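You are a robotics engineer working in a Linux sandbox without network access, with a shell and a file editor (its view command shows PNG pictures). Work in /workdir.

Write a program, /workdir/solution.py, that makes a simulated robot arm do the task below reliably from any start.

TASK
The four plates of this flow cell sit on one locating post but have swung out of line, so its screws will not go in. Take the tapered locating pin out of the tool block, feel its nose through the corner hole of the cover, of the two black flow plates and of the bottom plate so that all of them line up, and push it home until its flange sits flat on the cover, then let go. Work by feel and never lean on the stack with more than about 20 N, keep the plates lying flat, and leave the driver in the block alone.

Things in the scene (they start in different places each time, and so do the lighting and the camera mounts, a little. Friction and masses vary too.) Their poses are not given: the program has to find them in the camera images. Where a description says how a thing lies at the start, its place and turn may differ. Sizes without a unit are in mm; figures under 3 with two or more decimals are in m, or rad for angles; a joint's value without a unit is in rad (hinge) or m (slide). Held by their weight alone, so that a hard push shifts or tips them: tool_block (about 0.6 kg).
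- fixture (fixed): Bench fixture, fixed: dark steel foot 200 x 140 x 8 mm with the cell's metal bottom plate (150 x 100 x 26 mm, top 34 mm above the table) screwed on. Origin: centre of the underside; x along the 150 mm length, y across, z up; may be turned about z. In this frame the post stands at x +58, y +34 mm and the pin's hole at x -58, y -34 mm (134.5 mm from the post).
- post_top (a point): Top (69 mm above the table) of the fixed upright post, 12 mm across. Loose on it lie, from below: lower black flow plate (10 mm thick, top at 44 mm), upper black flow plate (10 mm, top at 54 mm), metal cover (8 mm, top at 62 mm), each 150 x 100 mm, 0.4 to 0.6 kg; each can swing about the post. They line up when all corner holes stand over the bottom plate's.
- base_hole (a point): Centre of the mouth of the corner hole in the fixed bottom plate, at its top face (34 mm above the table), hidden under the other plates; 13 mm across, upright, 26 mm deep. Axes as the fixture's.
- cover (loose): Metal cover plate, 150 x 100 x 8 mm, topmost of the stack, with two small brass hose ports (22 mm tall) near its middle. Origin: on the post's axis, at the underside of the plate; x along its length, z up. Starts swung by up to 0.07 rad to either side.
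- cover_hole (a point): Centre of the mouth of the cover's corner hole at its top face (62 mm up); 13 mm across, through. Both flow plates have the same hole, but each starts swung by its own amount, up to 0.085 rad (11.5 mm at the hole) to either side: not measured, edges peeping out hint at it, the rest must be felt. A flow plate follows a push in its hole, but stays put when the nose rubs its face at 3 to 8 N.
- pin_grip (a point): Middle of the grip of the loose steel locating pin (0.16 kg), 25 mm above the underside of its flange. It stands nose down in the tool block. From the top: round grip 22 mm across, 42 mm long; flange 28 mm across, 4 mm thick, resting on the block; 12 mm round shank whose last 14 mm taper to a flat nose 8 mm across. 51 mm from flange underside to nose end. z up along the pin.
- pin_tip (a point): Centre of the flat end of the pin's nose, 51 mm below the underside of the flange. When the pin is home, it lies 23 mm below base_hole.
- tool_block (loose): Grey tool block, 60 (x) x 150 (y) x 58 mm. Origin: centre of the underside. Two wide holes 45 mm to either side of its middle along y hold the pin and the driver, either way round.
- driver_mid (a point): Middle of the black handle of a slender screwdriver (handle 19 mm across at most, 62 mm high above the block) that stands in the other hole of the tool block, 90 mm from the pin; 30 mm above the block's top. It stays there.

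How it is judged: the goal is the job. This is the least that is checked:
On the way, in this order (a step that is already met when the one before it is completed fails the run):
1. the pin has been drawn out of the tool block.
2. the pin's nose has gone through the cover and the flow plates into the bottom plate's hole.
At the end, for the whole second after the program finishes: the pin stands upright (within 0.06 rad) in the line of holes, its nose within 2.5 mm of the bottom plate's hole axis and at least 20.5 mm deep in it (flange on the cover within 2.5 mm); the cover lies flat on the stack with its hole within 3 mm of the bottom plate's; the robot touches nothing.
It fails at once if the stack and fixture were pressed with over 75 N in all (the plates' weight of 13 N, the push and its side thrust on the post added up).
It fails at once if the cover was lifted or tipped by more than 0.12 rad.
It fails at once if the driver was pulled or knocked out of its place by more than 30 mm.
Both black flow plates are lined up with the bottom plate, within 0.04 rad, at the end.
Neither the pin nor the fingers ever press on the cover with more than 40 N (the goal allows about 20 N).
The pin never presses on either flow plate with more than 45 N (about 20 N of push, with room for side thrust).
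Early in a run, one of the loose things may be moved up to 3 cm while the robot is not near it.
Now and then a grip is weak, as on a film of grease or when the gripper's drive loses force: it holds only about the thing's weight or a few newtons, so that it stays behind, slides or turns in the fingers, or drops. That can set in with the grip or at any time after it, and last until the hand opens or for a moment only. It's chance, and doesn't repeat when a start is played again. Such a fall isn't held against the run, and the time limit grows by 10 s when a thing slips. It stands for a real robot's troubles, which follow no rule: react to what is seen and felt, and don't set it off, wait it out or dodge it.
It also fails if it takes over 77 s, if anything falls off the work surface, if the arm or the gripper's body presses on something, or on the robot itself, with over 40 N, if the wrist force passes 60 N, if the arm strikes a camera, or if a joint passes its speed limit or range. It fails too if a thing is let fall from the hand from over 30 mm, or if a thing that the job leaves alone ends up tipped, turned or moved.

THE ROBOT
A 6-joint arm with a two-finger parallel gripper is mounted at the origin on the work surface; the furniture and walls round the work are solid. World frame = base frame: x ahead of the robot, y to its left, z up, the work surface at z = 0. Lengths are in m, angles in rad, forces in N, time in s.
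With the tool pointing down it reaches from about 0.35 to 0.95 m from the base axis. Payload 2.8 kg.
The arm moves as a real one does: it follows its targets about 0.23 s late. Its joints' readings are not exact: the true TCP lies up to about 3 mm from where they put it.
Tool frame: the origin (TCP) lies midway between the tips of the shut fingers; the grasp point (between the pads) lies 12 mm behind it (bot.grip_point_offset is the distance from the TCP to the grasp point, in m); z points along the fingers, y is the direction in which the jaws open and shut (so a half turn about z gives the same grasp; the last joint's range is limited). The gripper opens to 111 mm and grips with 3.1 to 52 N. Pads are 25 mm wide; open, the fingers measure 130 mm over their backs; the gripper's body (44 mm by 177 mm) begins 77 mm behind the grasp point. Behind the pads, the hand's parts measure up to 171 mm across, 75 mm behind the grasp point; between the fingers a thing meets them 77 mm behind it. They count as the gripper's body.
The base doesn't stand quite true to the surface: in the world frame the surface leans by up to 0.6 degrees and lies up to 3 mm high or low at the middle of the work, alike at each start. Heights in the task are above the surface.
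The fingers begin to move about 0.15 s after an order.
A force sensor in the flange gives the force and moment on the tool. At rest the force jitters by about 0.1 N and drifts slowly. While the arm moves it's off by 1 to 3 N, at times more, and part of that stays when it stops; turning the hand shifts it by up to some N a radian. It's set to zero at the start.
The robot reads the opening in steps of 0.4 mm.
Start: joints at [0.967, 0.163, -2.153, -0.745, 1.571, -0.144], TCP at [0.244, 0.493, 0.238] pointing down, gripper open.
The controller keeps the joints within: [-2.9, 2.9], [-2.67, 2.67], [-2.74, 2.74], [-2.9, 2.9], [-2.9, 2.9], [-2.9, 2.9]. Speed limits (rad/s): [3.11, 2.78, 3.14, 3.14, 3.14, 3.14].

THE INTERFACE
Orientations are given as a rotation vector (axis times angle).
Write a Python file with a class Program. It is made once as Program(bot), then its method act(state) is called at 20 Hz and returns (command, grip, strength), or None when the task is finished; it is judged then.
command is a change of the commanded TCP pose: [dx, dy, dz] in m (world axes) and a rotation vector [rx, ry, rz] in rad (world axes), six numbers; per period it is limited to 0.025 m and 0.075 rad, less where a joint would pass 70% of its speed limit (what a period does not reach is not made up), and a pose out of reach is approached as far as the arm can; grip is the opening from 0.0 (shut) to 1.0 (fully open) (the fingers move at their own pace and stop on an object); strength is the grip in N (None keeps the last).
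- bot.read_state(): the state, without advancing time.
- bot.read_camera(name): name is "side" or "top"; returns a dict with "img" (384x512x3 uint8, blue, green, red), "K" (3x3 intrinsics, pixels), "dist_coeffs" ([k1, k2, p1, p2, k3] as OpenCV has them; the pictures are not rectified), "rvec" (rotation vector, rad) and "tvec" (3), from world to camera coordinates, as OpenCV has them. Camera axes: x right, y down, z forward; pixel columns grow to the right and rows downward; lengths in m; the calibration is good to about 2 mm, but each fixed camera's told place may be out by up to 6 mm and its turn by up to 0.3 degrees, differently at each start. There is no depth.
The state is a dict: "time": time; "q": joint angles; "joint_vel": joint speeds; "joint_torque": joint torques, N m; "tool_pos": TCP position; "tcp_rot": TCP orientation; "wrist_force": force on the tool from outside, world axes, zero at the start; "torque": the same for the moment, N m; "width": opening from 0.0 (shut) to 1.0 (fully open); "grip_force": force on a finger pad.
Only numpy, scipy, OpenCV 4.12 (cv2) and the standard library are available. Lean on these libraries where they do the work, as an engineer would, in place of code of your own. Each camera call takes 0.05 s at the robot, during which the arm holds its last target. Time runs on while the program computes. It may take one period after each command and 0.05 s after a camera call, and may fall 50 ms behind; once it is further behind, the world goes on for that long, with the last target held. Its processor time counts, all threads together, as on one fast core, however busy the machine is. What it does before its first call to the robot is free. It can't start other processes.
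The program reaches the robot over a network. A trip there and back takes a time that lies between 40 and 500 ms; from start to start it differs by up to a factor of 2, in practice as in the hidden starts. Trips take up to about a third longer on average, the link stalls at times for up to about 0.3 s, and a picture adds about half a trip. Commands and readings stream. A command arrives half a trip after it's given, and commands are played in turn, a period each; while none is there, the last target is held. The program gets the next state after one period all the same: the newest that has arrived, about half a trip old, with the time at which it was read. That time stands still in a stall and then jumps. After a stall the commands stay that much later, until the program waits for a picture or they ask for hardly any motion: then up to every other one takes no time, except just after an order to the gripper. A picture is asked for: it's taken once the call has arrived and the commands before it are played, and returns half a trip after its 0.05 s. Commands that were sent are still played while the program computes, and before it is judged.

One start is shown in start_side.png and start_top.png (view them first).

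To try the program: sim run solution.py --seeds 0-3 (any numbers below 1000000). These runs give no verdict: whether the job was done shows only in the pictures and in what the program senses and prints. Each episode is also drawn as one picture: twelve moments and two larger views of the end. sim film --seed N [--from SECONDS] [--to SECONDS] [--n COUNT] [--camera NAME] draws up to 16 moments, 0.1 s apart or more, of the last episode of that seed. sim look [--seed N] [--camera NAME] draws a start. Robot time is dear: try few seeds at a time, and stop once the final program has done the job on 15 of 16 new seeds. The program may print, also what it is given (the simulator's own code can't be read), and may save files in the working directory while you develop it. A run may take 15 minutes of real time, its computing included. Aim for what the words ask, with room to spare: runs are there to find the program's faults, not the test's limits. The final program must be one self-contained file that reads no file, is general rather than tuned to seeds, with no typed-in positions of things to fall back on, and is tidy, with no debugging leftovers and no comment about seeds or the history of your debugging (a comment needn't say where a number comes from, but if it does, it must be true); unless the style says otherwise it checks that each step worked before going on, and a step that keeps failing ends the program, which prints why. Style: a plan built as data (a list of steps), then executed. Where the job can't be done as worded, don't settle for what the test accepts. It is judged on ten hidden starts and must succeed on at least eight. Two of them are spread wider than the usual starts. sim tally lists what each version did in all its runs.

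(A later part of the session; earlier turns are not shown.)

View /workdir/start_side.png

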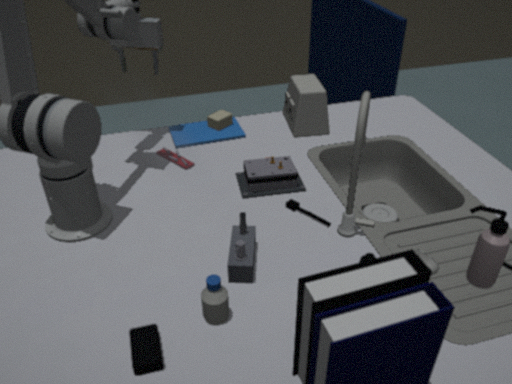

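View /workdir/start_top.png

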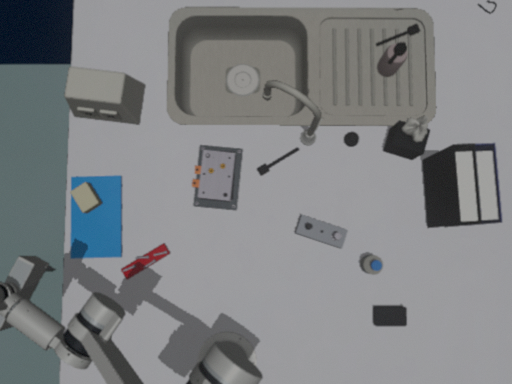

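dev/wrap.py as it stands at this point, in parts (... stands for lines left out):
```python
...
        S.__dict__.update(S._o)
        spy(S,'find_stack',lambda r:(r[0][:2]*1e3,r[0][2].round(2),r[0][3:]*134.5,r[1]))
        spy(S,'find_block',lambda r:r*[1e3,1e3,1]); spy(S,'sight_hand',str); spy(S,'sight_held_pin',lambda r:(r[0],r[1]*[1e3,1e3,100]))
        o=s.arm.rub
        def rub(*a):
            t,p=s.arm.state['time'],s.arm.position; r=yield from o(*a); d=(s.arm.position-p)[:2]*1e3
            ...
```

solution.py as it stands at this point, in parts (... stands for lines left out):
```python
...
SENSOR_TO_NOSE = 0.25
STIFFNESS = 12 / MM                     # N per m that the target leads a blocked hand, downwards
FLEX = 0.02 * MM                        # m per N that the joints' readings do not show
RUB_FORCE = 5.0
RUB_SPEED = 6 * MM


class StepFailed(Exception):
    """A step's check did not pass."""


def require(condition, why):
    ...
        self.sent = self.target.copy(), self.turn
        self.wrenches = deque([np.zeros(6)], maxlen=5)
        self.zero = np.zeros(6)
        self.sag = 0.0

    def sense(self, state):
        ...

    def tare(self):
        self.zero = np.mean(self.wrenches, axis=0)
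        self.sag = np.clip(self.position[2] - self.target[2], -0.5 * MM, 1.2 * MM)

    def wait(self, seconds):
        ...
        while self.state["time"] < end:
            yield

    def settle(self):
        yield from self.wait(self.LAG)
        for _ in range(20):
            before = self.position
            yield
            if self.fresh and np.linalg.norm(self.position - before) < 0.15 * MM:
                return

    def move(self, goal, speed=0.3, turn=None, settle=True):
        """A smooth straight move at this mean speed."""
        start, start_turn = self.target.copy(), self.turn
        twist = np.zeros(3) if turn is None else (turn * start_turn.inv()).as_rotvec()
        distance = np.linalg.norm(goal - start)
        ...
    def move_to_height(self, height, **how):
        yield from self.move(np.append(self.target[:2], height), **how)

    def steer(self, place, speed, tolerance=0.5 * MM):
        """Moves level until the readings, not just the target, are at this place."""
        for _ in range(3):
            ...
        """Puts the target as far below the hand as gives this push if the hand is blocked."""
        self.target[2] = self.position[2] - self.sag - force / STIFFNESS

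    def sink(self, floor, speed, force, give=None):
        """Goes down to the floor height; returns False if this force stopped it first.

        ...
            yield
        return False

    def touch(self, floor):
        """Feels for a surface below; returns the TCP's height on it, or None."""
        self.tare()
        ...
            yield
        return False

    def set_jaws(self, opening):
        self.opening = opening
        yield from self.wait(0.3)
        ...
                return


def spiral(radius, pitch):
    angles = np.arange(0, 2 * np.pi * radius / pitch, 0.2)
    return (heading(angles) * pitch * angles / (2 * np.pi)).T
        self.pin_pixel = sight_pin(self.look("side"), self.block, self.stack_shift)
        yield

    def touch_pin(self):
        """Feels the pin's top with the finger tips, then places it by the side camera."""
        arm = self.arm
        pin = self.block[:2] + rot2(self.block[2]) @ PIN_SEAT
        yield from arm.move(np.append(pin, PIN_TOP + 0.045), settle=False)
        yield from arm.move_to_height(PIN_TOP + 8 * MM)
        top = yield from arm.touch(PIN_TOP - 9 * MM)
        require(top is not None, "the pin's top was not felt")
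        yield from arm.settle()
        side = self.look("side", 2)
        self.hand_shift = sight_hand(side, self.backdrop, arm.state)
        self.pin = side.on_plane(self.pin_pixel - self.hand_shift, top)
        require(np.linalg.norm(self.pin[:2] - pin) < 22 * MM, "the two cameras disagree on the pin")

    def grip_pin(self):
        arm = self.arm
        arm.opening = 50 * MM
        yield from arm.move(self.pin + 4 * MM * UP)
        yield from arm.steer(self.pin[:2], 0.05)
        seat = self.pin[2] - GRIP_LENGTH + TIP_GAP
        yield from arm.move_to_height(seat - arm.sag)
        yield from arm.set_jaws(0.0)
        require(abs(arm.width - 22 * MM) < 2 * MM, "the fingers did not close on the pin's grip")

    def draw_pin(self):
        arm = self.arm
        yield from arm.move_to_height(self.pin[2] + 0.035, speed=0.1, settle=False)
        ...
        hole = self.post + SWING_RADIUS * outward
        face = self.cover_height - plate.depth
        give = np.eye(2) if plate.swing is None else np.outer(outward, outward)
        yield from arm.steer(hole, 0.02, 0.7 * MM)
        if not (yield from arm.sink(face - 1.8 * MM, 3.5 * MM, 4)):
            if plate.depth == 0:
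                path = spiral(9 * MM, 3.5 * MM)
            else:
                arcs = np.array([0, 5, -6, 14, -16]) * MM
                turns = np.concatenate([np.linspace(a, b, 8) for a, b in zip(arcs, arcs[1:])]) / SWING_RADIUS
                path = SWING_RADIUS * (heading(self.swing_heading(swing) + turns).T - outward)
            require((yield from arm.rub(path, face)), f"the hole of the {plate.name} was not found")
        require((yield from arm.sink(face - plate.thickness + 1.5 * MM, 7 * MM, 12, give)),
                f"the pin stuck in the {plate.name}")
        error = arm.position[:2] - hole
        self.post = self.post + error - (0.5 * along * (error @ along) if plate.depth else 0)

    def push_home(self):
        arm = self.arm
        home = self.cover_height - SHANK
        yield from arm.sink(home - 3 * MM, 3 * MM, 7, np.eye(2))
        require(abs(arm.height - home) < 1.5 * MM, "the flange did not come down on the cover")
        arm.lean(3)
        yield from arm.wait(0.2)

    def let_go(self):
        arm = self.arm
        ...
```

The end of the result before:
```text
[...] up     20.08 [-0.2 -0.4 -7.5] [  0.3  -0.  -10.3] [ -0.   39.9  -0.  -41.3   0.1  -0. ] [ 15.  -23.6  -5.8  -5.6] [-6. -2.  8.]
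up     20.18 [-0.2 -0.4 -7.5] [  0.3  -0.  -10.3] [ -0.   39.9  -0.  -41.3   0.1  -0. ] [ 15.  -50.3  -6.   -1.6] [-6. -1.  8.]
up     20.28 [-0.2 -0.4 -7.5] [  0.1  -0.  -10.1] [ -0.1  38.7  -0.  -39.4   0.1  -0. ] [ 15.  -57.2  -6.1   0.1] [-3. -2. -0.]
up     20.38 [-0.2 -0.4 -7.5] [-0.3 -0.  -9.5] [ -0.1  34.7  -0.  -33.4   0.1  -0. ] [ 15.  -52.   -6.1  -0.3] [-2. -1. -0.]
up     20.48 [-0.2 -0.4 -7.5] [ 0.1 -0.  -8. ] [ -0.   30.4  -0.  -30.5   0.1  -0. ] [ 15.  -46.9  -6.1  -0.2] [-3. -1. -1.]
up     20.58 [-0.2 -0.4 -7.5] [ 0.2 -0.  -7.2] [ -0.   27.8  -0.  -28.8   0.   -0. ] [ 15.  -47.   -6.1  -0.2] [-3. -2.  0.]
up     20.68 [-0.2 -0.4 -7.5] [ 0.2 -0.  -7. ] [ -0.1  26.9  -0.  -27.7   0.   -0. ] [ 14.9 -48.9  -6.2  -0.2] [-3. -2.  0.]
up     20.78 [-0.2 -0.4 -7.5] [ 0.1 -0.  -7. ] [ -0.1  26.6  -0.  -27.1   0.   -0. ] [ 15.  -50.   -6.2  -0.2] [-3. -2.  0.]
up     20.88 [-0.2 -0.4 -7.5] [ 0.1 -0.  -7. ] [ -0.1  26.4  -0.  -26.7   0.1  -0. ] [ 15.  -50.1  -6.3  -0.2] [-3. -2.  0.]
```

```bash
cd /workdir; python3 - <<'E'
s=open('solution.py').read()
def between(a,b,new):
    global s
    i=s.index(a); j=s.index(b,i); s=s[:i]+new+s[j:]
s=s.replace("RUB_FORCE = 5.0\nRUB_SPEED = 6 * MM\n","CLEARANCE = 2.5 * MM                    # sticking joints make the height wander in a level move\n")
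between("    def settle(self):","    def move(self",'''    def settle(self):
        """Waits for the hand to stand still near its target; a joint that reverses sticks at first."""
        yield from self.wait(self.LAG - 2 * DT)
        for _ in range(10):
            before = self.position
            yield from self.wait(2 * DT)
            near = np.linalg.norm(self.position - self.target) < 1.6 * MM + np.linalg.norm(self.thrust) * MM
            if near and np.linalg.norm(self.position - before) < 0.25 * MM:
                return

''')
between("    def steer(self","    def sink(self",'''    def steer(self, place, tolerance):
        """Moves level until the readings, not just the target, are at this place."""
        yield from self.move(np.append(place - self.offset[:2], self.target[2]), 0.025)
        for _ in range(2):
            error = place - self.position[:2]
            if np.linalg.norm(error) < tolerance or np.linalg.norm(self.thrust) > 8:
                return
            yield from self.move(self.target + np.append(error, 0), 0.025)

''')
s=s.replace("self.sag = 0.0","self.offset = np.zeros(3)").replace("self.sag = np.clip(self.position[2] - self.target[2], -0.5 * MM, 1.2 * MM)","self.offset = np.clip(self.position - self.target, -0.8 * MM, 0.8 * MM)").replace("self.sag","self.offset[2]").replace("arm.sag","arm.offset[2]")
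between("    def touch(self","    def set_jaws",'''    def back_off(self, height):
        """Lifts clear of a surface that stopped the hand at this height."""
        self.target[2] = height + CLEARANCE - self.offset[2]
        for _ in range(25):
            yield
            if self.position[2] > height + 0.3 * CLEARANCE:
                return

    def touch(self, floor):
        """Feels for a surface below and lifts clear again; returns the TCP's height on it, or None."""
        self.tare()
        if (yield from self.sink(floor, 4 * MM, 3)):
            return None
        height = self.height
        yield from self.back_off(height)
        return height

''')
between("def spiral(","# ------","")
between("    def touch_pin(self):","    def draw_pin",'''    def touch_pin(self):
        """Places the pin against the hand in the side view, and feels its top to fix the distance."""
        arm = self.arm
        rough = self.block[:2] + rot2(self.block[2]) @ PIN_SEAT
        yield from arm.move(np.append(rough, PIN_TOP + 0.04))
        side = self.look("side", 2)
        self.hand_shift = sight_hand(side, self.backdrop, arm.state)
        require(np.linalg.norm(sight_pin(side, self.block, self.stack_shift) - self.pin_pixel) < 1.5,
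                "the block has moved")
        pin = side.on_plane(self.pin_pixel - self.hand_shift, PIN_TOP)
        require(np.linalg.norm(pin[:2] - rough) < 25 * MM, "the two cameras disagree on the pin")
        yield from arm.move(pin + 7 * MM * UP)
        top = yield from arm.touch(PIN_TOP - 9 * MM)
        require(top is not None, "the pin's top was not felt")
        self.pin = side.on_plane(self.pin_pixel - self.hand_shift, top)

    def grip_pin(self):
        arm = self.arm
        yield from arm.move(self.pin + 5 * MM * UP - arm.offset, settle=False)
        yield from arm.set_jaws(64 * MM)
        yield from arm.move(self.pin - (GRIP_LENGTH - TIP_GAP) * UP - arm.offset, 0.06)
        yield from arm.set_jaws(0.0)
        require(abs(arm.width - 22 * MM) < 2 * MM, "the fingers did not close on the pin's grip")

''')
between("        yield from arm.steer(hole","        require((yield from arm.sink(face - plate",'''        if plate.depth == 0:
            away = self.post - self.backdrop.eye[:2]
            tries = hole + COVER_TRIES @ rot2(np.arctan2(away[1], away[0])).T
        else:
            swings = [s for s in swing + PLATE_TRIES / SWING_RADIUS if abs(s) < 0.11]
            tries = self.post + SWING_RADIUS * heading(self.swing_heading(np.array(swings))).T
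        for place in tries:
            yield from arm.steer(place, 0.8 * MM)
            if (yield from arm.sink(face - 2 * MM, 3.5 * MM, 4)):
                break
            yield from arm.back_off(arm.height)
        else:
            raise StepFailed(f"the hole of the {plate.name} was not found")
''')
s=s.replace("face - plate.thickness + 1.5 * MM, 7 * MM, 12, give","face - plate.thickness + 2 * MM, 6 * MM, 10, give")
s=s.replace("        arm.lean(3)\n        yield from arm.wait(0.2)\n","        arm.target[2] = arm.position[2] - arm.offset[2]\n")
s=s.replace("\n\nclass StepFailed",'''
# Places to press for a hole, from where it was seen. The cover's lie along and across the side
# camera's line of sight, the other plates' along the path of their holes.
COVER_TRIES = MM * np.array([(0, 0), (3.5, 0), (-3.5, 0), (-1.8, 3.3), (1.8, 3.3), (1.8, -3.3), (-1.8, -3.3),
                             (-7, 0), (7, 0), (5.3, 3.3), (5.3, -3.3), (-5.3, -3.3), (-5.3, 3.3)])
PLATE_TRIES = MM * np.array([0, -3.5, 3.5, -7, 7, -10.5, 10.5, -14, 14])


class StepFailed''',1)
open('solution.py','w').write(s)
s=open('dev/wrap.py').read()
between("        o=s.arm.rub","    def save",'''        o=s.arm.back_off
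        def bo(h):
            if 'thread' in s.name:
                d=s.arm.position[:2]-s.post0; ang=(np.arctan2(d[1],d[0])-s.job.swing_heading(0)+np.pi)%(2*np.pi)-np.pi
                print('    MISS %.1f out %.1f along %.1f depth %.2f'%(s.arm.state['time'],np.hypot(*d)*1e3-134.5,ang*134.5,(s.job.cover_height-h)*1e3))
            yield from o(h)
        s.arm.back_off=bo; s.peak=0; s.side=0
''')
open('dev/wrap.py','w').write(s)
E
sim run dev/wrap.py --seeds 1
```

```text
seed 1: ran (55.08 s, 0.47 s of it while the program computed)
  peaks (forces smoothed over 0.04 s; joint_speed as a share of its limit): {'wrist_N': 21.95, 'joint_speed': 0.35}
  printed:
    id 3d2e7e8d
        find_stack (array([531.14,  67.69]), np.float64(0.26), array([-0.15,  4.42, -0.17]), array([3.58, 3.28]))
        find_block [ 463.38 -170.28   -3.1 ]
    0.0 done                          [243.81 492.5  237.84] w 111.0 peak 0.0 side 0.0 
    0.8 done survey                   [243.81 492.5  237.83] w 111.0 peak 0.0 side 0.0 
        find_block [ 463.33 -170.25   -3.1 ]
    2.6 done find the pin             [487.46  33.19 200.96] w 8.0 peak 0.0 side 0.0 
        sight_hand [1.5 2.2]
    10.6 done touch the pin            [ 471.11 -223.71  103.31] w 8.0 peak 8.3 side 1.5 
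    14.4 done grip the pin             [ 471.82 -223.29   62.49] w 21.2 peak 0.0 side 0.0 
    15.7 done draw the pin             [ 469.92 -222.    160.65] w 21.2 peak 0.0 side 0.0 
        sight_held_pin (array([1.62, 1.88]), array([-1.33, -1.12,  1.71]))
        sight_held_pin (array([1.67, 1.92]), array([-1.29, -0.16,  0.97]))
    24.2 done touch the cover          [500.39  28.26 119.18] w 21.2 peak 10.1 side 2.0 out -18.9 along -2.2 depth -2.7
    31.3 done thread the cover         [488.28  13.65 110.67] w 21.2 peak 1.2 side 0.3 out 0.0 along -0.3 depth 5.8
    36.9 done thread the upper plate   [491.6   10.6  100.74] w 21.2 peak 1.8 side 2.5 out -0.0 along 4.2 depth 15.7
    44.6 done thread the lower plate   [489.4   12.62  90.7 ] w 21.2 peak 2.6 side 4.2 out -0.0 along 1.3 depth 25.8
    49.9 done thread the bottom plate  [489.15  14.15  68.67] w 21.2 peak 4.3 side 8.6 out -0.9 along 0.0 depth 47.7
    50.9 done push home                [489.14  13.88  65.55] w 21.2 peak 11.1 side 13.0 out -0.7 along 0.2 depth 50.7
    53.7 done let go                   [492.95  10.1  145.76] w 49.9 peak 0.0 side 0.0 out -0.6 along 5.6 depth -29.3
seed 1 drawn, picture: /workdir/pics/film_19_1.png
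1 run
```

View /workdir/pics/film_19_1.png

```bash
cd /workdir; cat > dev/l.py <<'E'
import pickle,sys,numpy as np
np.set_printoptions(suppress=True,linewidth=200)
log,pics,ev,job=pickle.load(open('data/r_%s.pkl'%sys.argv[1],'rb'))
a,b,k=float(sys.argv[2]),float(sys.argv[3]),int(sys.argv[4])
for i,(n,t,st,push,th) in enumerate(log):
    if a<=st['time']<=b and i%k==0: print('%-10s %.2f'%(n[-10:],st['time']),(t*1e3).round(1),((st['tool_pos']-t)*1e3).round(1),'%.1f'%push,th.round(1),st['wrist_force'].round(1),'%.1f %.1f'%(st['width']*111,st['grip_force']))
E
python3 dev/l.py 3d2e7e8d 2.6 56 5
```

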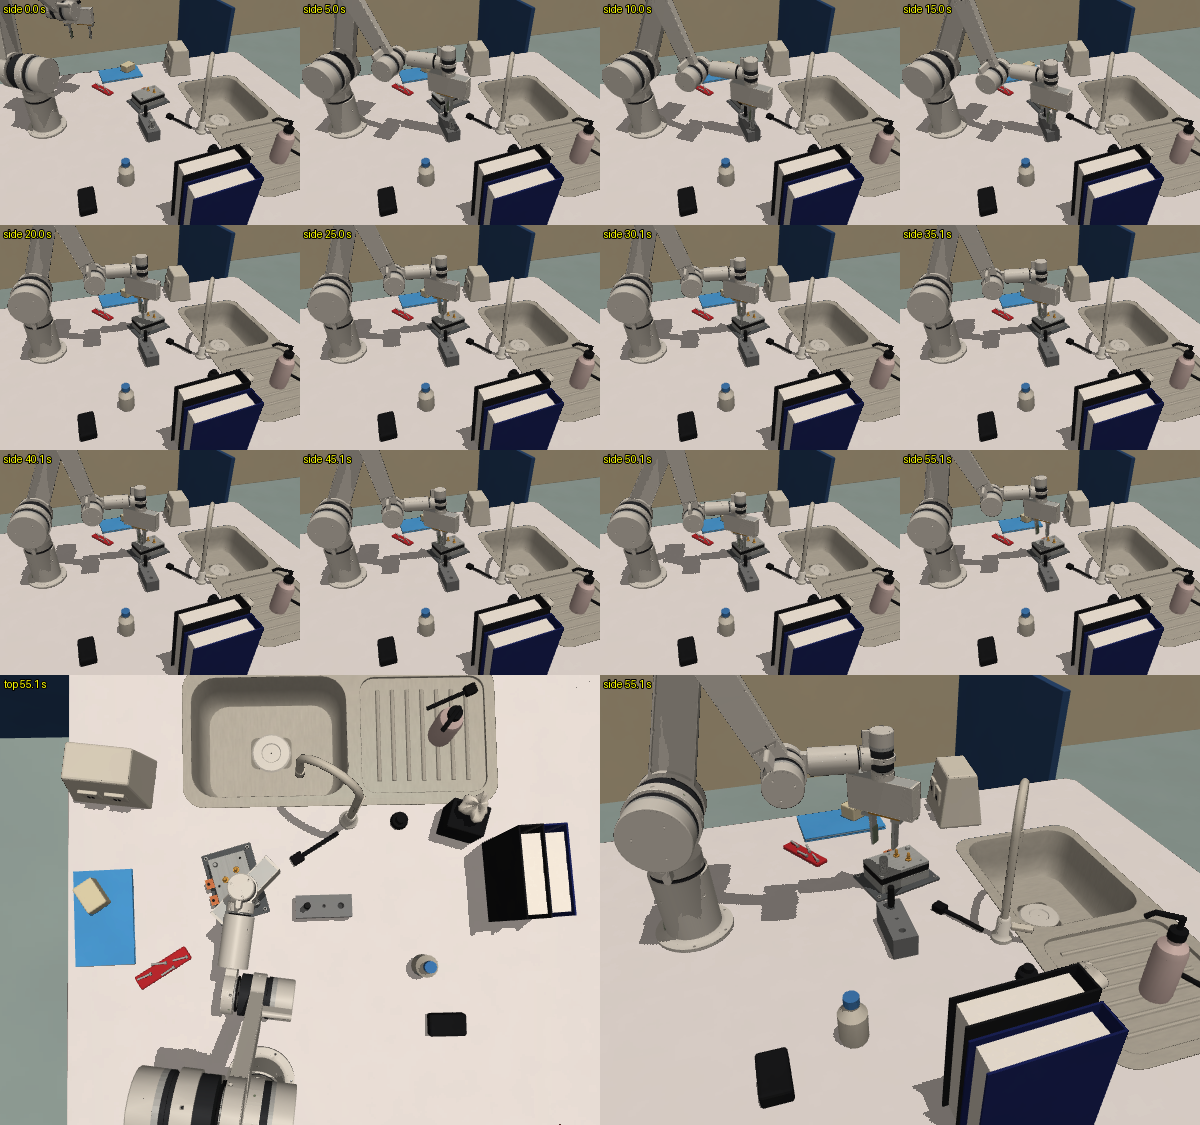

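```text
ch the pin 2.71 [491.3  11.5 196.6] [-1.5 19.3  4.5] 0.2 [ 0.  -0.1] [-1.7 -0.7  0.2] 8.0 0.0
ch the pin 2.96 [483.3 -58.8 180.3] [10.4 76.4 21. ] 0.4 [0.  0.3] [-3.  -0.1  0.4] 8.0 0.0
ch the pin 3.21 [ 473.1 -147.2  159.8] [ 16.6 106.8  29.5] -2.8 [-0.   0.1] [ 0.5 -0.5 -2.8] 8.0 0.0
ch the pin 3.46 [ 466.1 -208.5  145.6] [13.7 84.5 23.4] 1.4 [ 0.  -0.1] [-1.7 -0.8  1.4] 8.0 0.0
ch the pin 3.71 [ 465.4 -215.2  144. ] [ 1.5 25.8  5. ] -0.8 [-0.  -0.3] [-1.4 -0.9 -0.8] 8.0 0.0
ch the pin 3.96 [ 465.4 -215.2  144. ] [-0.8  5.3  1.2] -0.5 [-0.  -0.1] [-2.1 -0.3 -0.5] 8.0 0.0
ch the pin 4.21 [ 465.4 -215.2  144. ] [-0.4  3.1  1.4] -0.7 [-0.1 -0. ] [-1.5 -0.3 -0.7] 8.0 0.0
ch the pin 4.46 [ 465.4 -215.2  144. ] [-0.7  2.5  0.9] -0.4 [-0.1 -0.1] [-2.3 -0.3 -0.4] 8.0 0.0
ch the pin 4.71 [ 465.4 -215.2  144. ] [-0.7  2.3  0.8] -0.7 [-0.1 -0. ] [-2.1 -0.6 -0.7] 8.0 0.0
ch the pin 5.26 [ 467.3 -218.5  133.6] [-2.7  5.6 11.2] -0.2 [-0.1 -0.1] [-2.2 -0.1 -0.2] 8.0 0.0
ch the pin 5.51 [ 471.5 -225.6  111. ] [-4.5  9.7 28. ] 1.0 [-0.1  0. ] [-1.6 -0.3  1. ] 8.0 0.0
ch the pin 5.76 [ 471.5 -225.6  111. ] [-2.6  4.4  3.3] -0.5 [ 0.  -0.1] [-1.6 -0.4 -0.5] 8.0 0.0
ch the pin 6.00 [ 471.5 -225.6  111. ] [-0.7  2.4  1.7] 0.3 [-0.1 -0. ] [-3.1 -0.9  0.3] 8.0 0.0
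ch the pin 6.26 [ 471.5 -225.6  111. ] [-0.4  2.1  1.8] 0.1 [-0.1 -0. ] [-2.4  0.1  0.1] 8.0 0.0
ch the pin 6.51 [ 471.5 -225.6  111. ] [-0.7  2.3  0.8] -0.0 [-0.1 -0. ] [-2.  -0.3 -0. ] 8.0 0.0
ch the pin 6.76 [ 471.5 -225.6  111. ] [-0.7  2.3  0.8] 0.0 [-0.  -0.1] [-2.2 -0.1  0. ] 8.0 0.0
ch the pin 7.01 [ 471.5 -225.6  110. ] [-0.7  2.3  1.8] 0.1 [-0.1 -0. ] [-2.1 -0.5 -0.1] 8.0 0.0
ch the pin 7.26 [ 471.5 -225.6  109. ] [-0.5  2.2  2.1] 0.1 [-0.  0.] [-2.3 -0.7 -0.1] 8.0 0.0
ch the pin 7.51 [ 471.5 -225.6  108. ] [-0.4  2.   2.2] 0.7 [0.  0.1] [-2.6 -0.8  0.6] 8.0 0.0
ch the pin 7.76 [ 471.5 -225.6  107. ] [-0.2  1.9  2.4] 0.9 [0. 0.] [-1.6 -1.   0.8] 8.0 0.0
ch the pin 8.01 [ 471.5 -225.6  106.1] [0.  1.8 2.5] 1.0 [ 0. -0.] [-1.4 -0.8  0.8] 8.0 0.0
ch the pin 8.26 [ 471.5 -225.6  105.2] [0.2 1.7 2.5] 0.8 [0. 0.] [-1.6 -0.6  0.7] 8.0 0.0
ch the pin 8.51 [ 471.5 -225.6  104.5] [0.4 1.5 2.5] 1.0 [0. 0.] [-1.7 -0.8  0.8] 8.0 0.0
ch the pin 8.76 [ 471.5 -225.6  103.6] [-0.5  2.1  2. ] 0.5 [-0.  0.] [-1.5 -0.5  0.4] 8.0 0.0
ch the pin 9.01 [ 471.5 -225.6  102.6] [-0.6  2.2  2.1] 0.2 [0. 0.] [-1.9 -0.5  0. ] 8.0 0.0
ch the pin 9.26 [ 471.5 -225.6  101.6] [-0.7  2.3  2. ] 0.8 [ 0.1 -0. ] [-1.6 -0.5  0.7] 8.0 0.0
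ch the pin 9.51 [ 471.5 -225.6  105.1] [-0.4  1.9 -1.8] 7.8 [-1.2  0.9] [-3.1  0.4  7.7] 8.0 3.7
ch the pin 9.76 [ 471.5 -225.6  105.1] [-0.4  1.9 -1.8] 8.0 [-1.2  0.8] [-3.2  0.4  7.9] 8.0 3.8
ch the pin 10.01 [ 471.5 -225.6  105.1] [-0.4  1.9 -1.8] 7.9 [-1.2  0.8] [-3.1  0.4  7.8] 8.0 3.8
ch the pin 10.26 [ 471.5 -225.6  105.1] [-0.4  1.9 -1.8] 7.8 [-1.2  0.9] [-3.   0.6  7.7] 8.0 3.8
ch the pin 10.51 [ 471.5 -225.6  105.1] [-0.4  1.9 -1.8] 8.1 [-1.2  0.8] [-2.9  0.5  8. ] 8.0 3.8
ip the pin 10.76 [ 472.4 -225.7  107.6] [-1.3  2.  -4.3] 5.7 [-0.9  0.7] [-2.9  0.2  5.5] 8.0 2.7
ip the pin 11.01 [ 472.4 -225.7  107.6] [-2.9  3.1 -3.1] -0.2 [-0.  0.] [-1.4 -0.7 -0.4] 11.6 0.0
ip the pin 11.26 [ 472.4 -225.7  107.6] [-2.9  3.1 -0.9] -0.2 [-0. -0.] [-1.3 -0.8 -0.3] 40.7 0.0
ip the pin 11.51 [ 472.4 -225.7  107.6] [-1.5  2.1  0.3] -0.1 [-0. -0.] [-0.9 -1.  -0.3] 63.5 0.0
ip the pin 11.76 [ 472.4 -225.7  103.4] [-1.1  1.9  4.9] -0.3 [-0. -0.] [-1.1 -0.7 -0.4] 63.9 0.0
ip the pin 12.01 [ 472.4 -225.7   84.6] [-0.7  1.6 23.4] -0.1 [-0.1 -0. ] [-0.7 -1.7 -0.2] 63.9 0.0
ip the pin 12.26 [ 472.4 -225.7   65.9] [ 1.6 -0.  26.1] 0.5 [0. 0.] [-1.6  0.3  0.4] 63.9 0.0
ip the pin 12.51 [ 472.4 -225.7   61.6] [-0.6  1.5  8.9] 2.2 [0.1 0. ] [-2.2  0.   2.1] 63.9 0.0
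ip the pin 12.76 [ 472.4 -225.7   61.6] [-0.9  1.7  1.6] 1.0 [-0.  0.] [-2.4 -0.2  0.9] 63.9 0.0
ip the pin 13.01 [ 472.4 -225.7   61.6] [-0.6  1.6  1.6] 0.7 [-0.  0.] [-1.8 -1.   0.6] 63.9 0.0
ip the pin 13.26 [ 472.4 -225.7   61.6] [-0.9  1.7  0.9] 0.5 [0.1 0. ] [-1.7 -0.4  0.4] 63.9 0.0
ip the pin 13.51 [ 472.4 -225.7   61.6] [-0.9  1.8  0.8] 1.1 [ 0.1 -0. ] [-1.7 -0.4  0.9] 63.9 0.0
ip the pin 13.76 [ 472.4 -225.7   61.6] [-1.   1.8  0.8] 0.9 [0. 0.] [-1.7 -0.5  0.7] 63.9 0.0
ip the pin 14.01 [ 472.4 -225.7   61.6] [-0.8  2.2  0.8] 0.6 [ 0.1 -0. ] [-1.2 -0.6  0.5] 55.5 0.0
ip the pin 14.26 [ 472.4 -225.7   61.6] [-0.6  2.5  0.8] 1.3 [ 0.2 -0.1] [-1.1 -1.1  1.2] 25.1 0.0
aw the pin 14.51 [ 472.4 -225.7   68.7] [-0.6  2.4 -6.2] -0.7 [ 0.2 -0.2] [-1.6 -0.6 -0.9] 21.2 50.0
aw the pin 14.76 [ 472.4 -225.7  100. ] [ -1.6   3.1 -36.3] -3.0 [ 0.7 -1. ] [-0.4 -1.3 -3.1] 21.2 50.0
aw the pin 15.01 [ 472.4 -225.7  131.3] [ -2.6   3.8 -40.7] -1.3 [ 0.9 -0.9] [-0.7 -3.  -1.5] 21.2 50.0
aw the pin 15.26 [ 472.4 -225.7  143.8] [ -4.    4.7 -22.5] -2.3 [ 0.  -0.1] [-1.4  0.2 -2.5] 21.2 50.0
aw the pin 15.51 [ 472.4 -225.7  178.9] [ -2.8   3.9 -40. ] -2.5 [ 0.  -0.1] [-1.1 -0.2 -2.7] 21.2 50.0
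 the cover 15.76 [ 473.1 -219.3  190. ] [ -2.9  -2.9 -22.2] -3.2 [-0. -0.] [-1.3  1.  -3.3] 21.2 50.0
 the cover 16.01 [ 479.9 -160.5  190. ] [ -8.1 -57.7  -2.3] -1.0 [-0.1 -0.3] [-1.9 -2.7 -1.1] 21.2 50.0
 the cover 16.26 [489.9 -73.1 190. ] [  -9.5 -100.4    1.4] -1.6 [-0.1 -0.3] [-1.3 -0.2 -1.7] 21.2 50.0
 the cover 16.51 [498.5   2.1 190. ] [ -9.3 -95.1   0.8] -3.0 [ 0. -0.] [-3.5 -2.3 -3.1] 21.2 50.0
 the cover 16.76 [501.2  26.  188.5] [ -5.  -40.8   2.2] -1.0 [0.1 0.2] [-1.3  0.1 -1.2] 21.2 50.0
 the cover 17.01 [501.2  26.  158.5] [-3.  -3.  31.9] -0.7 [-0.1  0.2] [-1.6 -0.6 -0.8] 21.2 50.0
 the cover 17.26 [501.2  26.  147.4] [ 3.4  1.  23. ] -2.0 [ 0. -0.] [-2.2 -1.9 -2.1] 21.2 50.0
 the cover 17.51 [501.2  26.  147.4] [0.9 1.9 3.4] -2.3 [-0.1  0. ] [-1.3 -0.9 -2.4] 21.2 50.0
 the cover 17.76 [501.2  26.  147.4] [0.2 2.3 2.6] -1.3 [-0.  0.] [-1.6  0.1 -1.4] 21.2 50.0
 the cover 18.01 [501.2  26.  147.4] [-0.5  2.4  1.2] -1.2 [-0.  0.] [-1.8 -0.1 -1.3] 21.2 50.0
 the cover 18.26 [501.2  26.  147.4] [-0.7  2.4  0.9] -1.0 [0. 0.] [-1.4 -0.6 -1.2] 21.2 50.0
 the cover 18.74 [501.2  26.  142.5] [-0.8  2.2  5.7] -0.8 [0.1 0. ] [-1.4 -0.6 -1. ] 21.2 50.0
 the cover 18.99 [501.2  26.  122.4] [ 0.1  2.2 23.3] -0.6 [0. 0.] [-1.7 -0.8 -0.7] 21.2 50.0
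 the cover 19.24 [501.2  26.  122.4] [-1.8  2.4  2.9] -1.6 [ 0. -0.] [-0.8 -0.8 -1.7] 21.2 50.0
 the cover 19.49 [501.2  26.  122.4] [-0.7  2.2  1.1] -1.3 [ 0. -0.] [-1.2 -1.2 -1.4] 21.2 50.0
 the cover 19.74 [501.2  26.  122.4] [-0.5  2.2  1.3] -1.4 [-0. -0.] [-1.9 -1.3 -1.6] 21.2 50.0
 the cover 19.99 [501.2  26.  122.4] [-0.5  2.2  1.4] -1.6 [-0.  0.] [-1.7 -1.3 -1.8] 21.2 50.0
 the cover 20.24 [501.2  26.  122.4] [-0.8  2.2  0.6] -1.7 [-0.  -0.1] [-1.9 -1.  -1.8] 21.2 50.0
 the cover 20.49 [501.2  26.  121.4] [-0.8  2.2  1.5] 0.1 [-0.  0.] [-1.7 -0.9 -1.7] 21.2 50.0
 the cover 20.74 [501.2  26.  120.4] [-0.5  2.2  2. ] 0.7 [0. 0.] [-2.2 -1.3 -1.1] 21.2 50.0
 the cover 20.99 [501.2  26.  119.4] [-1.1  2.3  1.7] 0.1 [0.  0.1] [-1.5 -0.9 -1.7] 21.2 50.0
 the cover 21.24 [501.2  26.  118.4] [-0.7  2.2  2. ] 0.2 [-0.  0.] [-1.1 -1.2 -1.6] 21.2 50.0
 the cover 21.49 [501.2  26.  117.4] [-0.4  2.2  2.2] 0.4 [0.  0.1] [-1.9 -0.6 -1.4] 21.2 50.0
 the cover 21.74 [501.2  26.  116.4] [-1.   2.3  1.9] 0.6 [0. 0.] [-1.8 -0.8 -1.2] 21.2 50.0
 the cover 21.99 [501.2  26.  115.4] [-0.7  2.2  2.1] 0.4 [0. 0.] [-1.8 -0.8 -1.4] 21.2 50.0
 the cover 22.24 [501.2  26.  114.4] [-0.6  2.2  2.1] 0.7 [0.1 0. ] [-0.9 -0.6 -1.1] 21.2 50.0
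 the cover 22.49 [501.2  26.  118.5] [-0.4  2.2 -2.1] 10.1 [-1.8  0.7] [-3.2  0.   8.3] 21.2 50.0
 the cover 22.74 [501.2  26.  118.5] [-0.6  2.2 -2.1] 5.6 [ 1.1 -0.5] [-0.1 -1.5  3.8] 21.2 50.0
 the cover 22.99 [501.2  26.  118.5] [-1.7  2.3 -0.9] 0.8 [0. 0.] [-1.2 -0.2 -1. ] 21.2 50.0
 the cover 23.24 [501.2  26.  118.5] [-1.7  2.3  0. ] 0.6 [0.1 0.1] [-1.5 -0.1 -1.1] 21.2 50.0
 the cover 23.49 [501.2  26.  118.5] [-1.8  2.3  0.1] 0.7 [0.1 0.1] [-1.4 -0.2 -1.1] 21.2 50.0
 the cover 23.74 [501.2  26.  118.5] [-1.8  2.3  0.1] 0.5 [0.  0.1] [-1.5 -0.  -1.3] 21.2 50.0
 the cover 23.99 [501.2  26.  118.5] [-1.6  2.3  0.3] 0.5 [-0. -0.] [-1.4  0.8 -1.3] 21.2 50.0
 the cover 24.24 [501.1  25.8 118.5] [-0.7  2.4  0.7] 0.0 [ 0. -0.] [-2.1 -0.8 -1.8] 21.2 50.0
 the cover 24.72 [497.   21.4 118.5] [3.4 6.9 0.7] 0.0 [-0.  0.] [-1.9 -0.3 -1.8] 21.2 50.0
 the cover 24.97 [491.3  15.1 118.5] [ 8.2 12.6  1.9] -0.9 [0.1 0.1] [-0.9 -0.5 -2.7] 21.2 50.0
 the cover 25.22 [489.2  12.8 118.5] [3.  7.1 0.8] 0.8 [-0.   0.1] [-1.3  0.3 -1. ] 21.2 50.0
 the cover 25.47 [489.2  12.8 118.5] [-0.1  2.8  0.8] 0.2 [0. 0.] [-1.6 -0.5 -1.6] 21.2 50.0
 the cover 25.72 [489.2  12.8 118.5] [-0.7  2.3  0.7] -0.2 [ 0. -0.] [-1. -0. -2.] 21.2 50.0
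 the cover 25.97 [489.2  12.8 118.5] [-0.8  2.3  0.8] 0.1 [0. 0.] [-0.9  0.1 -1.7] 21.2 50.0
 the cover 26.22 [489.2  12.8 118.5] [-0.8  2.2  0.8] -0.1 [0. 0.] [-0.9 -0.2 -1.9] 21.2 50.0
 the cover 26.47 [489.2  12.1 118.5] [-0.7  3.   0.8] -0.3 [-0.  0.] [-1.  -0.1 -2.1] 21.2 50.0
 the cover 26.72 [489.2  11.4 118.5] [-0.7  3.2  0.8] 0.0 [0.  0.1] [-1.3 -0.1 -1.8] 21.2 50.0
 the cover 26.97 [489.2  11.4 118.5] [-0.7  2.3  0.8] -0.0 [0. 0.] [-1.4 -0.6 -1.8] 21.2 50.0
 the cover 27.22 [489.2  11.4 118.5] [-0.8  2.3  0.8] -0.1 [-0.  0.] [-1.1 -0.7 -1.9] 21.2 50.0
 the cover 27.47 [489.2  11.4 118.5] [-0.8  2.2  0.8] -0.0 [-0. -0.] [-1.4 -0.6 -1.8] 21.2 50.0
 the cover 27.72 [489.2  11.4 118.5] [-0.8  2.3  0.8] -0.2 [0. 0.] [-1.2 -0.5 -2. ] 21.2 50.0
 the cover 27.97 [489.2  11.4 117.8] [-0.8  2.2  1.5] -0.2 [-0. -0.] [-1.2 -0.5 -2. ] 21.2 50.0
 the cover 28.22 [489.2  11.4 117.7] [-0.2  2.2  2.1] -0.3 [-0. -0.] [-1.   0.  -2.1] 21.2 50.0
 the cover 28.47 [489.2  11.4 118. ] [0.1 2.1 2.1] -0.2 [-0.  0.] [-0.8 -0.6 -2. ] 21.2 50.0
 the cover 28.72 [489.2  11.4 117.9] [-0.   2.1  2.1] 0.4 [ 0.1 -0. ] [-0.8 -0.8 -1.4] 21.2 50.0
 the cover 28.97 [489.2  11.4 117.6] [-0.6  2.2  2.1] -0.2 [-0.  0.] [-0.8 -0.9 -2. ] 21.2 50.0
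 the cover 29.22 [489.2  11.4 116.8] [-1.1  2.3  1.5] -0.3 [-0.  0.] [-1.3 -0.2 -2.1] 21.2 50.0
 the cover 29.47 [489.2  11.4 116. ] [-1.5  2.3  1.2] 0.2 [0.  0.1] [-1.3 -0.2 -1.6] 21.2 50.0
 the cover 29.72 [489.2  11.4 115.1] [-0.9  2.3  1.7] 0.6 [0.  0.1] [-1.2 -0.6 -1.2] 21.2 50.0
 the cover 29.97 [489.2  11.4 114.2] [-0.5  2.2  2. ] 0.5 [0. 0.] [-1.3 -0.4 -1.3] 21.2 50.0
 the cover 30.22 [489.2  11.4 113.8] [-0.3  2.2  1.7] 0.5 [ 0.2 -0. ] [-1.3 -0.2 -1.2] 21.2 50.0
 the cover 30.47 [489.2  11.4 112.6] [-1.   2.3  1.9] 0.2 [0.  0.1] [-1.3  0.1 -1.6] 21.2 50.0
 the cover 30.72 [489.2  11.4 111.1] [-0.6  2.2  2.7] 0.3 [0. 0.] [-1.5  0.4 -1.5] 21.2 50.0
 the cover 30.97 [489.2  11.4 109.9] [-0.8  2.2  2.3] 0.0 [0. 0.] [-1.  -0.6 -1.8] 21.2 50.0
 the cover 31.22 [489.2  11.4 109.8] [-0.9  2.3  1. ] 0.6 [-0.  0.] [-1.7 -0.4 -1.2] 21.2 50.0
pper plate 31.47 [492.4   9.7 109.8] [-4.1  3.9  0.7] 0.6 [0. 0.] [-1.8 -0.9 -1.2] 21.2 50.0
pper plate 31.72 [492.4   9.7 109.8] [-3.7  2.7 -0.3] 0.3 [-0.   0.2] [-2.6 -0.5 -1.4] 21.2 50.0
pper plate 31.97 [492.4   9.7 109.8] [-0.9  2.2  1.1] 0.1 [-0.2  0.3] [-2.2  0.4 -1.7] 21.2 50.0
pper plate 32.22 [492.4   9.7 109.8] [-0.8  2.2  0.9] 0.4 [-0.4  0.3] [-2.4 -0.  -1.4] 21.2 50.0
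pper plate 32.47 [492.4   9.7 109.8] [-0.8  2.2  0.8] 0.6 [-0.4  0.4] [-2.4  0.2 -1.1] 21.2 50.0
pper plate 32.72 [492.3   8.3 109.8] [-0.7  3.6  0.8] 0.6 [-0.4  0.4] [-2.5  0.2 -1.2] 21.2 50.0
pper plate 32.97 [492.3   8.3 109.8] [-0.7  3.1  0.8] 1.2 [-0.2  0.6] [-2.5  0.2 -0.6] 21.2 50.0
pper plate 33.22 [492.3   8.3 109.8] [-0.7  2.3  0.8] 0.7 [-0.1  0.8] [-2.4  0.3 -1.1] 21.2 50.0
pper plate 33.47 [492.3   8.3 109.8] [-0.7  2.2  0.8] 0.7 [-0.1  0.8] [-2.4  0.3 -1.1] 21.2 50.0
pper plate 33.72 [492.3   8.3 109.8] [-0.7  2.2  0.8] 0.6 [-0.2  0.8] [-2.2  0.2 -1.2] 21.2 50.0
pper plate 33.96 [492.3   8.3 109.1] [-0.7  2.2  1.5] 0.5 [-0.2  0.9] [-2.3  0.3 -1.2] 21.2 50.0
pper plate 34.22 [492.3   8.3 108.2] [-0.9  2.3  1.7] 0.7 [-0.1  0.6] [-2.5 -0.2 -1.1] 21.2 50.0
pper plate 34.47 [492.3   8.3 107.4] [-1.6  2.4  0.8] 1.0 [0.2 0.7] [-2.  -0.6 -0.8] 21.2 50.0
pper plate 34.72 [492.3   8.3 106.5] [-0.5  2.2  1.8] 0.6 [-0.4  0.7] [-2.2 -0.1 -1.2] 21.2 50.0
pper plate 34.97 [492.3   8.3 105.8] [0.  2.2 2.1] 1.6 [-1.   1.5] [-2.5  0.4 -0.1] 21.2 50.0
pper plate 35.22 [492.3   8.3 105.7] [0.3 2.1 1.5] 1.7 [-1.1  1.6] [-3.   1.  -0.1] 21.2 50.0
pper plate 35.47 [492.3   8.3 105.7] [0.4 2.1 1.4] 1.7 [-1.1  1.5] [-3.4  0.9 -0.1] 21.2 50.0
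pper plate 35.72 [492.3   8.3 105.2] [-0.5  2.2  1.5] 0.8 [0.  0.1] [-1.9 -0.4 -1. ] 21.2 50.0
pper plate 35.97 [492.3   8.3 103.7] [-0.7  2.2  2.6] 1.2 [0.  0.1] [-1.9 -0.5 -0.6] 21.2 50.0
pper plate 36.22 [492.4   8.3 102.2] [-0.8  2.2  2.5] 0.5 [-0.1  0.4] [-2.2  0.1 -1.3] 21.2 50.0
pper plate 36.47 [492.4   8.3 100.7] [-0.8  2.2  2.6] 1.3 [-0.2  1.2] [-2.4  0.2 -0.5] 21.2 50.0
pper plate 36.72 [492.4   8.4  99.8] [-0.8  2.2  2.1] 1.2 [-0.5  2.3] [-2.   1.2 -0.6] 21.2 50.0
ower plate 36.97 [491.3  10.   99.8] [0.3 0.6 0.8] 1.9 [-0.5  2.3] [-1.9  1.4  0.1] 21.2 50.0
ower plate 37.22 [489.1  12.9  99.8] [ 1.9 -2.3  0.7] 0.7 [1.5 1.3] [ 0.3  0.  -1.1] 21.2 50.0
ower plate 37.47 [489.1  12.9  99.8] [-0.3 -0.8 -0.1] 1.4 [3.  0.5] [ 1.9 -0.2 -0.4] 21.2 50.0
ower plate 37.72 [489.1  12.9  99.8] [-1.3  1.4 -0.6] 0.2 [ 1.4 -1. ] [ 0.3 -1.4 -1.6] 21.2 50.0
ower plate 37.97 [489.7  11.8  99.8] [-2.1  3.1 -0.6] 0.1 [ 0.9 -1.3] [-0.7 -1.7 -1.6] 21.2 50.0
ower plate 38.22 [489.7  11.8  99.8] [-1.7  3.2  0.3] -0.1 [-0.1 -0.2] [-1.3 -0.8 -1.9] 21.2 50.0
ower plate 38.47 [489.7  11.8  99.8] [-1.7  3.1  0.4] -0.1 [-0.1 -0.2] [-1.1 -0.9 -1.9] 21.2 50.0
ower plate 38.72 [489.7  11.8  99.8] [-1.7  3.1  0.4] 0.3 [-0.  -0.3] [-1.  -0.6 -1.5] 21.2 50.0
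ower plate 38.97 [489.7  11.8  99.8] [-1.7  3.2  0.4] 0.2 [-0.  -0.2] [-1.  -1.  -1.6] 21.2 50.0
ower plate 39.22 [489.7  11.8  99.8] [-1.7  3.2  0.4] 0.2 [-0.  -0.3] [-1.4 -0.6 -1.6] 21.2 50.0
ower plate 39.47 [490.   10.6  99.8] [-1.   3.8  0.9] -0.1 [-0.7 -0. ] [-2.6 -0.  -1.9] 21.2 50.0
ower plate 39.72 [490.   10.6  99.8] [-0.4  2.4  1.2] 0.3 [-0.2  0.5] [-1.9  0.4 -1.5] 21.2 50.0
ower plate 39.97 [490.   10.6  99.8] [-0.4  2.3  1.2] -0.1 [-0.2  0.5] [-2.   0.4 -1.9] 21.2 50.0
ower plate 40.22 [490.   10.6  99.8] [-0.7  2.3  0.9] 0.4 [0. 0.] [-1.8  0.1 -1.4] 21.2 50.0
ower plate 40.46 [490.   10.6  99.8] [-0.7  2.3  0.9] 0.4 [0. 0.] [-1.7 -0.1 -1.4] 21.2 50.0
ower plate 40.72 [490.   10.6  99.4] [-0.7  2.3  1.2] 0.4 [0.  0.1] [-1.7  0.3 -1.4] 21.2 50.0
ower plate 40.96 [490.   10.6  98.6] [-0.7  2.3  2.1] 0.3 [-0.   0.1] [-2.   0.2 -1.4] 21.2 50.0
ower plate 41.22 [490.   10.6  98.6] [-0.6  2.3  2.1] 0.1 [0.  0.1] [-1.7  0.1 -1.7] 21.2 50.0
ower plate 41.47 [490.   10.6  98.4] [-0.8  2.3  1.9] 1.5 [0.  0.1] [-2.5 -0.3 -0.3] 21.2 50.0
ower plate 41.72 [490.   10.6  97.5] [-0.6  2.3  1.9] 0.6 [-0.1  0.2] [-2.3  0.  -1.2] 21.2 50.0
ower plate 41.96 [490.   10.6  96.7] [-0.4  2.3  2.1] 1.2 [-0.7  1.2] [-2.6  0.8 -0.6] 21.2 50.0
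ower plate 42.22 [490.   10.6  95.9] [-0.2  2.3  2.1] 1.5 [-1.   1.5] [-3.   1.2 -0.3] 21.2 50.0
ower plate 42.47 [490.   10.6  95.7] [0.  2.3 1.6] 1.4 [-1.2  1.6] [-2.9  1.2 -0.4] 21.2 50.0
ower plate 42.72 [490.   10.6  95.7] [0.  2.1 1.2] 1.6 [-1.4  2.1] [-3.3  2.1 -0.2] 21.2 50.0
ower plate 42.97 [490.   10.6  95.8] [0.1 2.2 1.2] 0.8 [-1.5  1.9] [-3.3  1.2 -1. ] 21.2 50.0
ower plate 43.22 [490.   10.6  95.8] [0.1 2.2 1.2] 1.2 [-1.4  1.9] [-3.6  1.6 -0.6] 21.2 50.0
ower plate 43.47 [490.   10.6  94.6] [-0.7  2.   2. ] 0.5 [0.1 1.2] [-1.6  0.6 -1.3] 21.2 50.0
ower plate 43.72 [490.   10.7  93.1] [-0.7  1.9  2.8] 1.0 [-0.2  1.8] [-1.5  1.  -0.8] 21.2 50.0
ower plate 43.97 [490.1  10.7  91.6] [-0.9  1.9  2.7] 2.6 [-0.3  2.9] [-1.9  2.   0.8] 21.2 50.0
ower plate 44.22 [490.2  10.8  90.1] [-0.9  1.8  2.8] 1.7 [-0.1  2.8] [-1.6  1.8 -0.1] 21.2 50.0
ower plate 44.47 [490.3  10.9  89.7] [-0.9  1.7  1.7] 1.7 [-0.4  2.7] [-2.   2.5 -0.1] 21.2 50.0
ttom plate 44.72 [489.8  12.3  89.8] [-0.3  0.4  0.8] 0.7 [-0.6  2.7] [-1.9  1.9 -1.1] 21.2 50.0
ttom plate 44.97 [489.8  12.3  89.8] [-0.2  0.3  0.9] -0.5 [-0.1  2. ] [-1.2  0.8 -2.3] 21.2 50.0
ttom plate 45.22 [489.8  12.3  89.4] [-0.6  0.4  1.2] 0.5 [1.3 1.5] [-0.4  0.5 -1.3] 21.2 50.0
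ttom plate 45.47 [489.8  12.3  88.5] [-0.8  1.4  2. ] 0.3 [ 0.9 -1.1] [ 0.1 -1.7 -1.5] 21.2 50.0
ttom plate 45.72 [489.8  12.3  87.9] [-0.7  1.9  1.8] 0.4 [ 0.6 -1.5] [-0.6 -3.  -1.3] 21.2 50.0
ttom plate 45.96 [489.8  12.3  87. ] [-0.6  2.   2. ] 0.8 [ 0.  -1.8] [-1.5 -3.1 -0.9] 21.2 50.0
ttom plate 46.22 [489.8  12.3  86.1] [-1.   2.3  1.8] 0.6 [ 0.7 -1.4] [-1.2 -2.2 -1.2] 21.2 50.0
ttom plate 46.47 [489.8  12.3  85.7] [-1.   2.3  1.3] 1.5 [ 0.5 -1.1] [-1.4 -1.5 -0.3] 21.2 50.0
ttom plate 46.72 [489.8  12.2  84.6] [-0.9  2.4  1.9] 0.6 [ 0.2 -0.9] [-1.5 -2.3 -1.2] 21.2 50.0
ttom plate 46.97 [489.8  12.1  83.1] [-0.8  2.4  2.7] 0.9 [-0.2 -0.7] [-2.2 -1.8 -0.8] 21.2 50.0
ttom plate 47.22 [489.7  12.1  81.6] [-0.7  2.4  2.7] 0.8 [-0.6 -0.7] [-2.7 -1.6 -1. ] 21.2 50.0
ttom plate 47.47 [489.7  12.   80.1] [-0.4  2.5  2.9] 1.0 [-0.8 -0.6] [-2.9 -1.8 -0.8] 21.2 50.0
ttom plate 47.72 [489.7  12.   78.6] [-0.8  2.6  2.8] 1.0 [ 0.3 -0.8] [-0.8 -1.7 -0.8] 21.2 50.0
ttom plate 47.97 [489.7  11.9  77.1] [-0.7  2.6  2.8] 0.9 [ 0.2 -0.6] [-0.8 -1.2 -0.9] 21.2 50.0
ttom plate 48.22 [489.7  11.9  75.6] [-0.6  2.6  2.9] 1.3 [ 0.4 -1. ] [ 0.2 -1.6 -0.5] 21.2 50.0
ttom plate 48.47 [489.8  11.8  74.1] [-0.5  2.7  2.9] 2.0 [ 0.5 -1.8] [-0.7 -2.4  0.2] 21.2 50.0
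ttom plate 48.72 [489.9  11.5  72.7] [-0.7  2.9  2.9] 2.2 [ 2.4 -3.7] [ 0.8 -4.4  0.4] 21.2 50.0
ttom plate 48.96 [490.1  11.2  71.3] [-0.9  3.1  2.9] 4.3 [ 2.7 -4.1] [ 1.3 -5.2  2.5] 21.2 50.0
ttom plate 49.22 [490.4  10.9  69.8] [-1.2  3.4  2.9] 3.4 [ 3.5 -4.7] [ 2.4 -5.5  1.6] 21.2 50.0
ttom plate 49.47 [490.7  10.5  68.3] [-1.4  3.8  2.9] 2.6 [ 4.1 -5.5] [ 2.6 -6.8  0.8] 21.2 50.0
ttom plate 49.72 [491.   10.   67.5] [-1.8  4.1  2.2] 3.9 [ 4.8 -5.3] [ 3.5 -7.   2.2] 21.2 50.0
push home  49.97 [491.4   9.6  67.2] [-2.3  4.6  1.3] 4.4 [ 6.2 -6.2] [ 4.7 -7.5  2.7] 21.2 50.0
push home  50.22 [491.9   9.1  66.5] [-2.9  5.   1.6] 4.4 [ 7.2 -6.7] [ 5.7 -8.1  2.6] 21.2 50.1
push home  50.47 [492.6   8.6  65.7] [-3.6  5.5  1.6] 5.1 [ 9.  -6.9] [ 7.4 -8.1  3.3] 21.2 50.1
push home  50.72 [493.3   8.1  65. ] [-4.5  6.   1.4] 5.4 [10.9 -7.1] [ 9.4 -8.4  3.6] 21.2 50.1
let go     50.97 [493.7   7.8  65. ] [-4.4  6.   0.5] 15.6 [ 2.2 -0.5] [ 1.1 -1.  13.9] 21.2 50.0
let go     51.22 [493.7   7.8  65. ] [-4.7  6.  -0.1] 0.5 [-0.3  0.2] [-2.4  0.1 -1.3] 27.1 0.0
let go     51.47 [493.7   7.8  65. ] [-1.8  3.4  0.8] 1.7 [0. 0.] [-1.7  0.1 -0.1] 49.5 0.0
let go     51.72 [493.7   7.8  71.6] [-1.2  2.4 -6. ] 1.5 [-0.  0.] [-1.7 -0.3 -0.3] 49.9 0.0
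let go     51.97 [493.7   7.8 101.5] [ -3.4   2.5 -36.8] 1.1 [0. 0.] [-2.5 -0.3 -0.6] 49.9 0.0
let go     52.22 [493.7   7.8 133.8] [ -1.7   2.3 -44.1] 1.3 [ 0. -0.] [-1.9 -1.  -0.5] 49.9 0.0
let go     52.47 [493.7   7.8 145. ] [ -0.6   2.1 -22.1] 2.0 [0. 0.] [-2.4  0.1  0.2] 49.9 0.0
let go     52.72 [493.7   7.8 145. ] [-0.2  2.2 -1.9] 2.4 [0.  0.1] [-2.6  0.1  0.6] 49.9 0.0
let go     52.97 [493.7   7.8 145. ] [-1.3  2.4 -0.9] 1.9 [ 0. -0.] [-1.8 -0.3  0.1] 49.9 0.0
let go     53.22 [493.7   7.8 145. ] [-0.9  2.3  0.3] 1.6 [-0.  0.] [-1.6 -0.2 -0.1] 49.9 0.0
let go     53.46 [493.7   7.8 145. ] [-0.8  2.3  0.6] 2.0 [0. 0.] [-1.7 -0.1  0.2] 49.9 0.0
END        53.72 [493.7   7.8 145. ] [-0.8  2.3  0.7] 1.8 [0. 0.] [-2.  -0.2  0. ] 49.9 0.0
```

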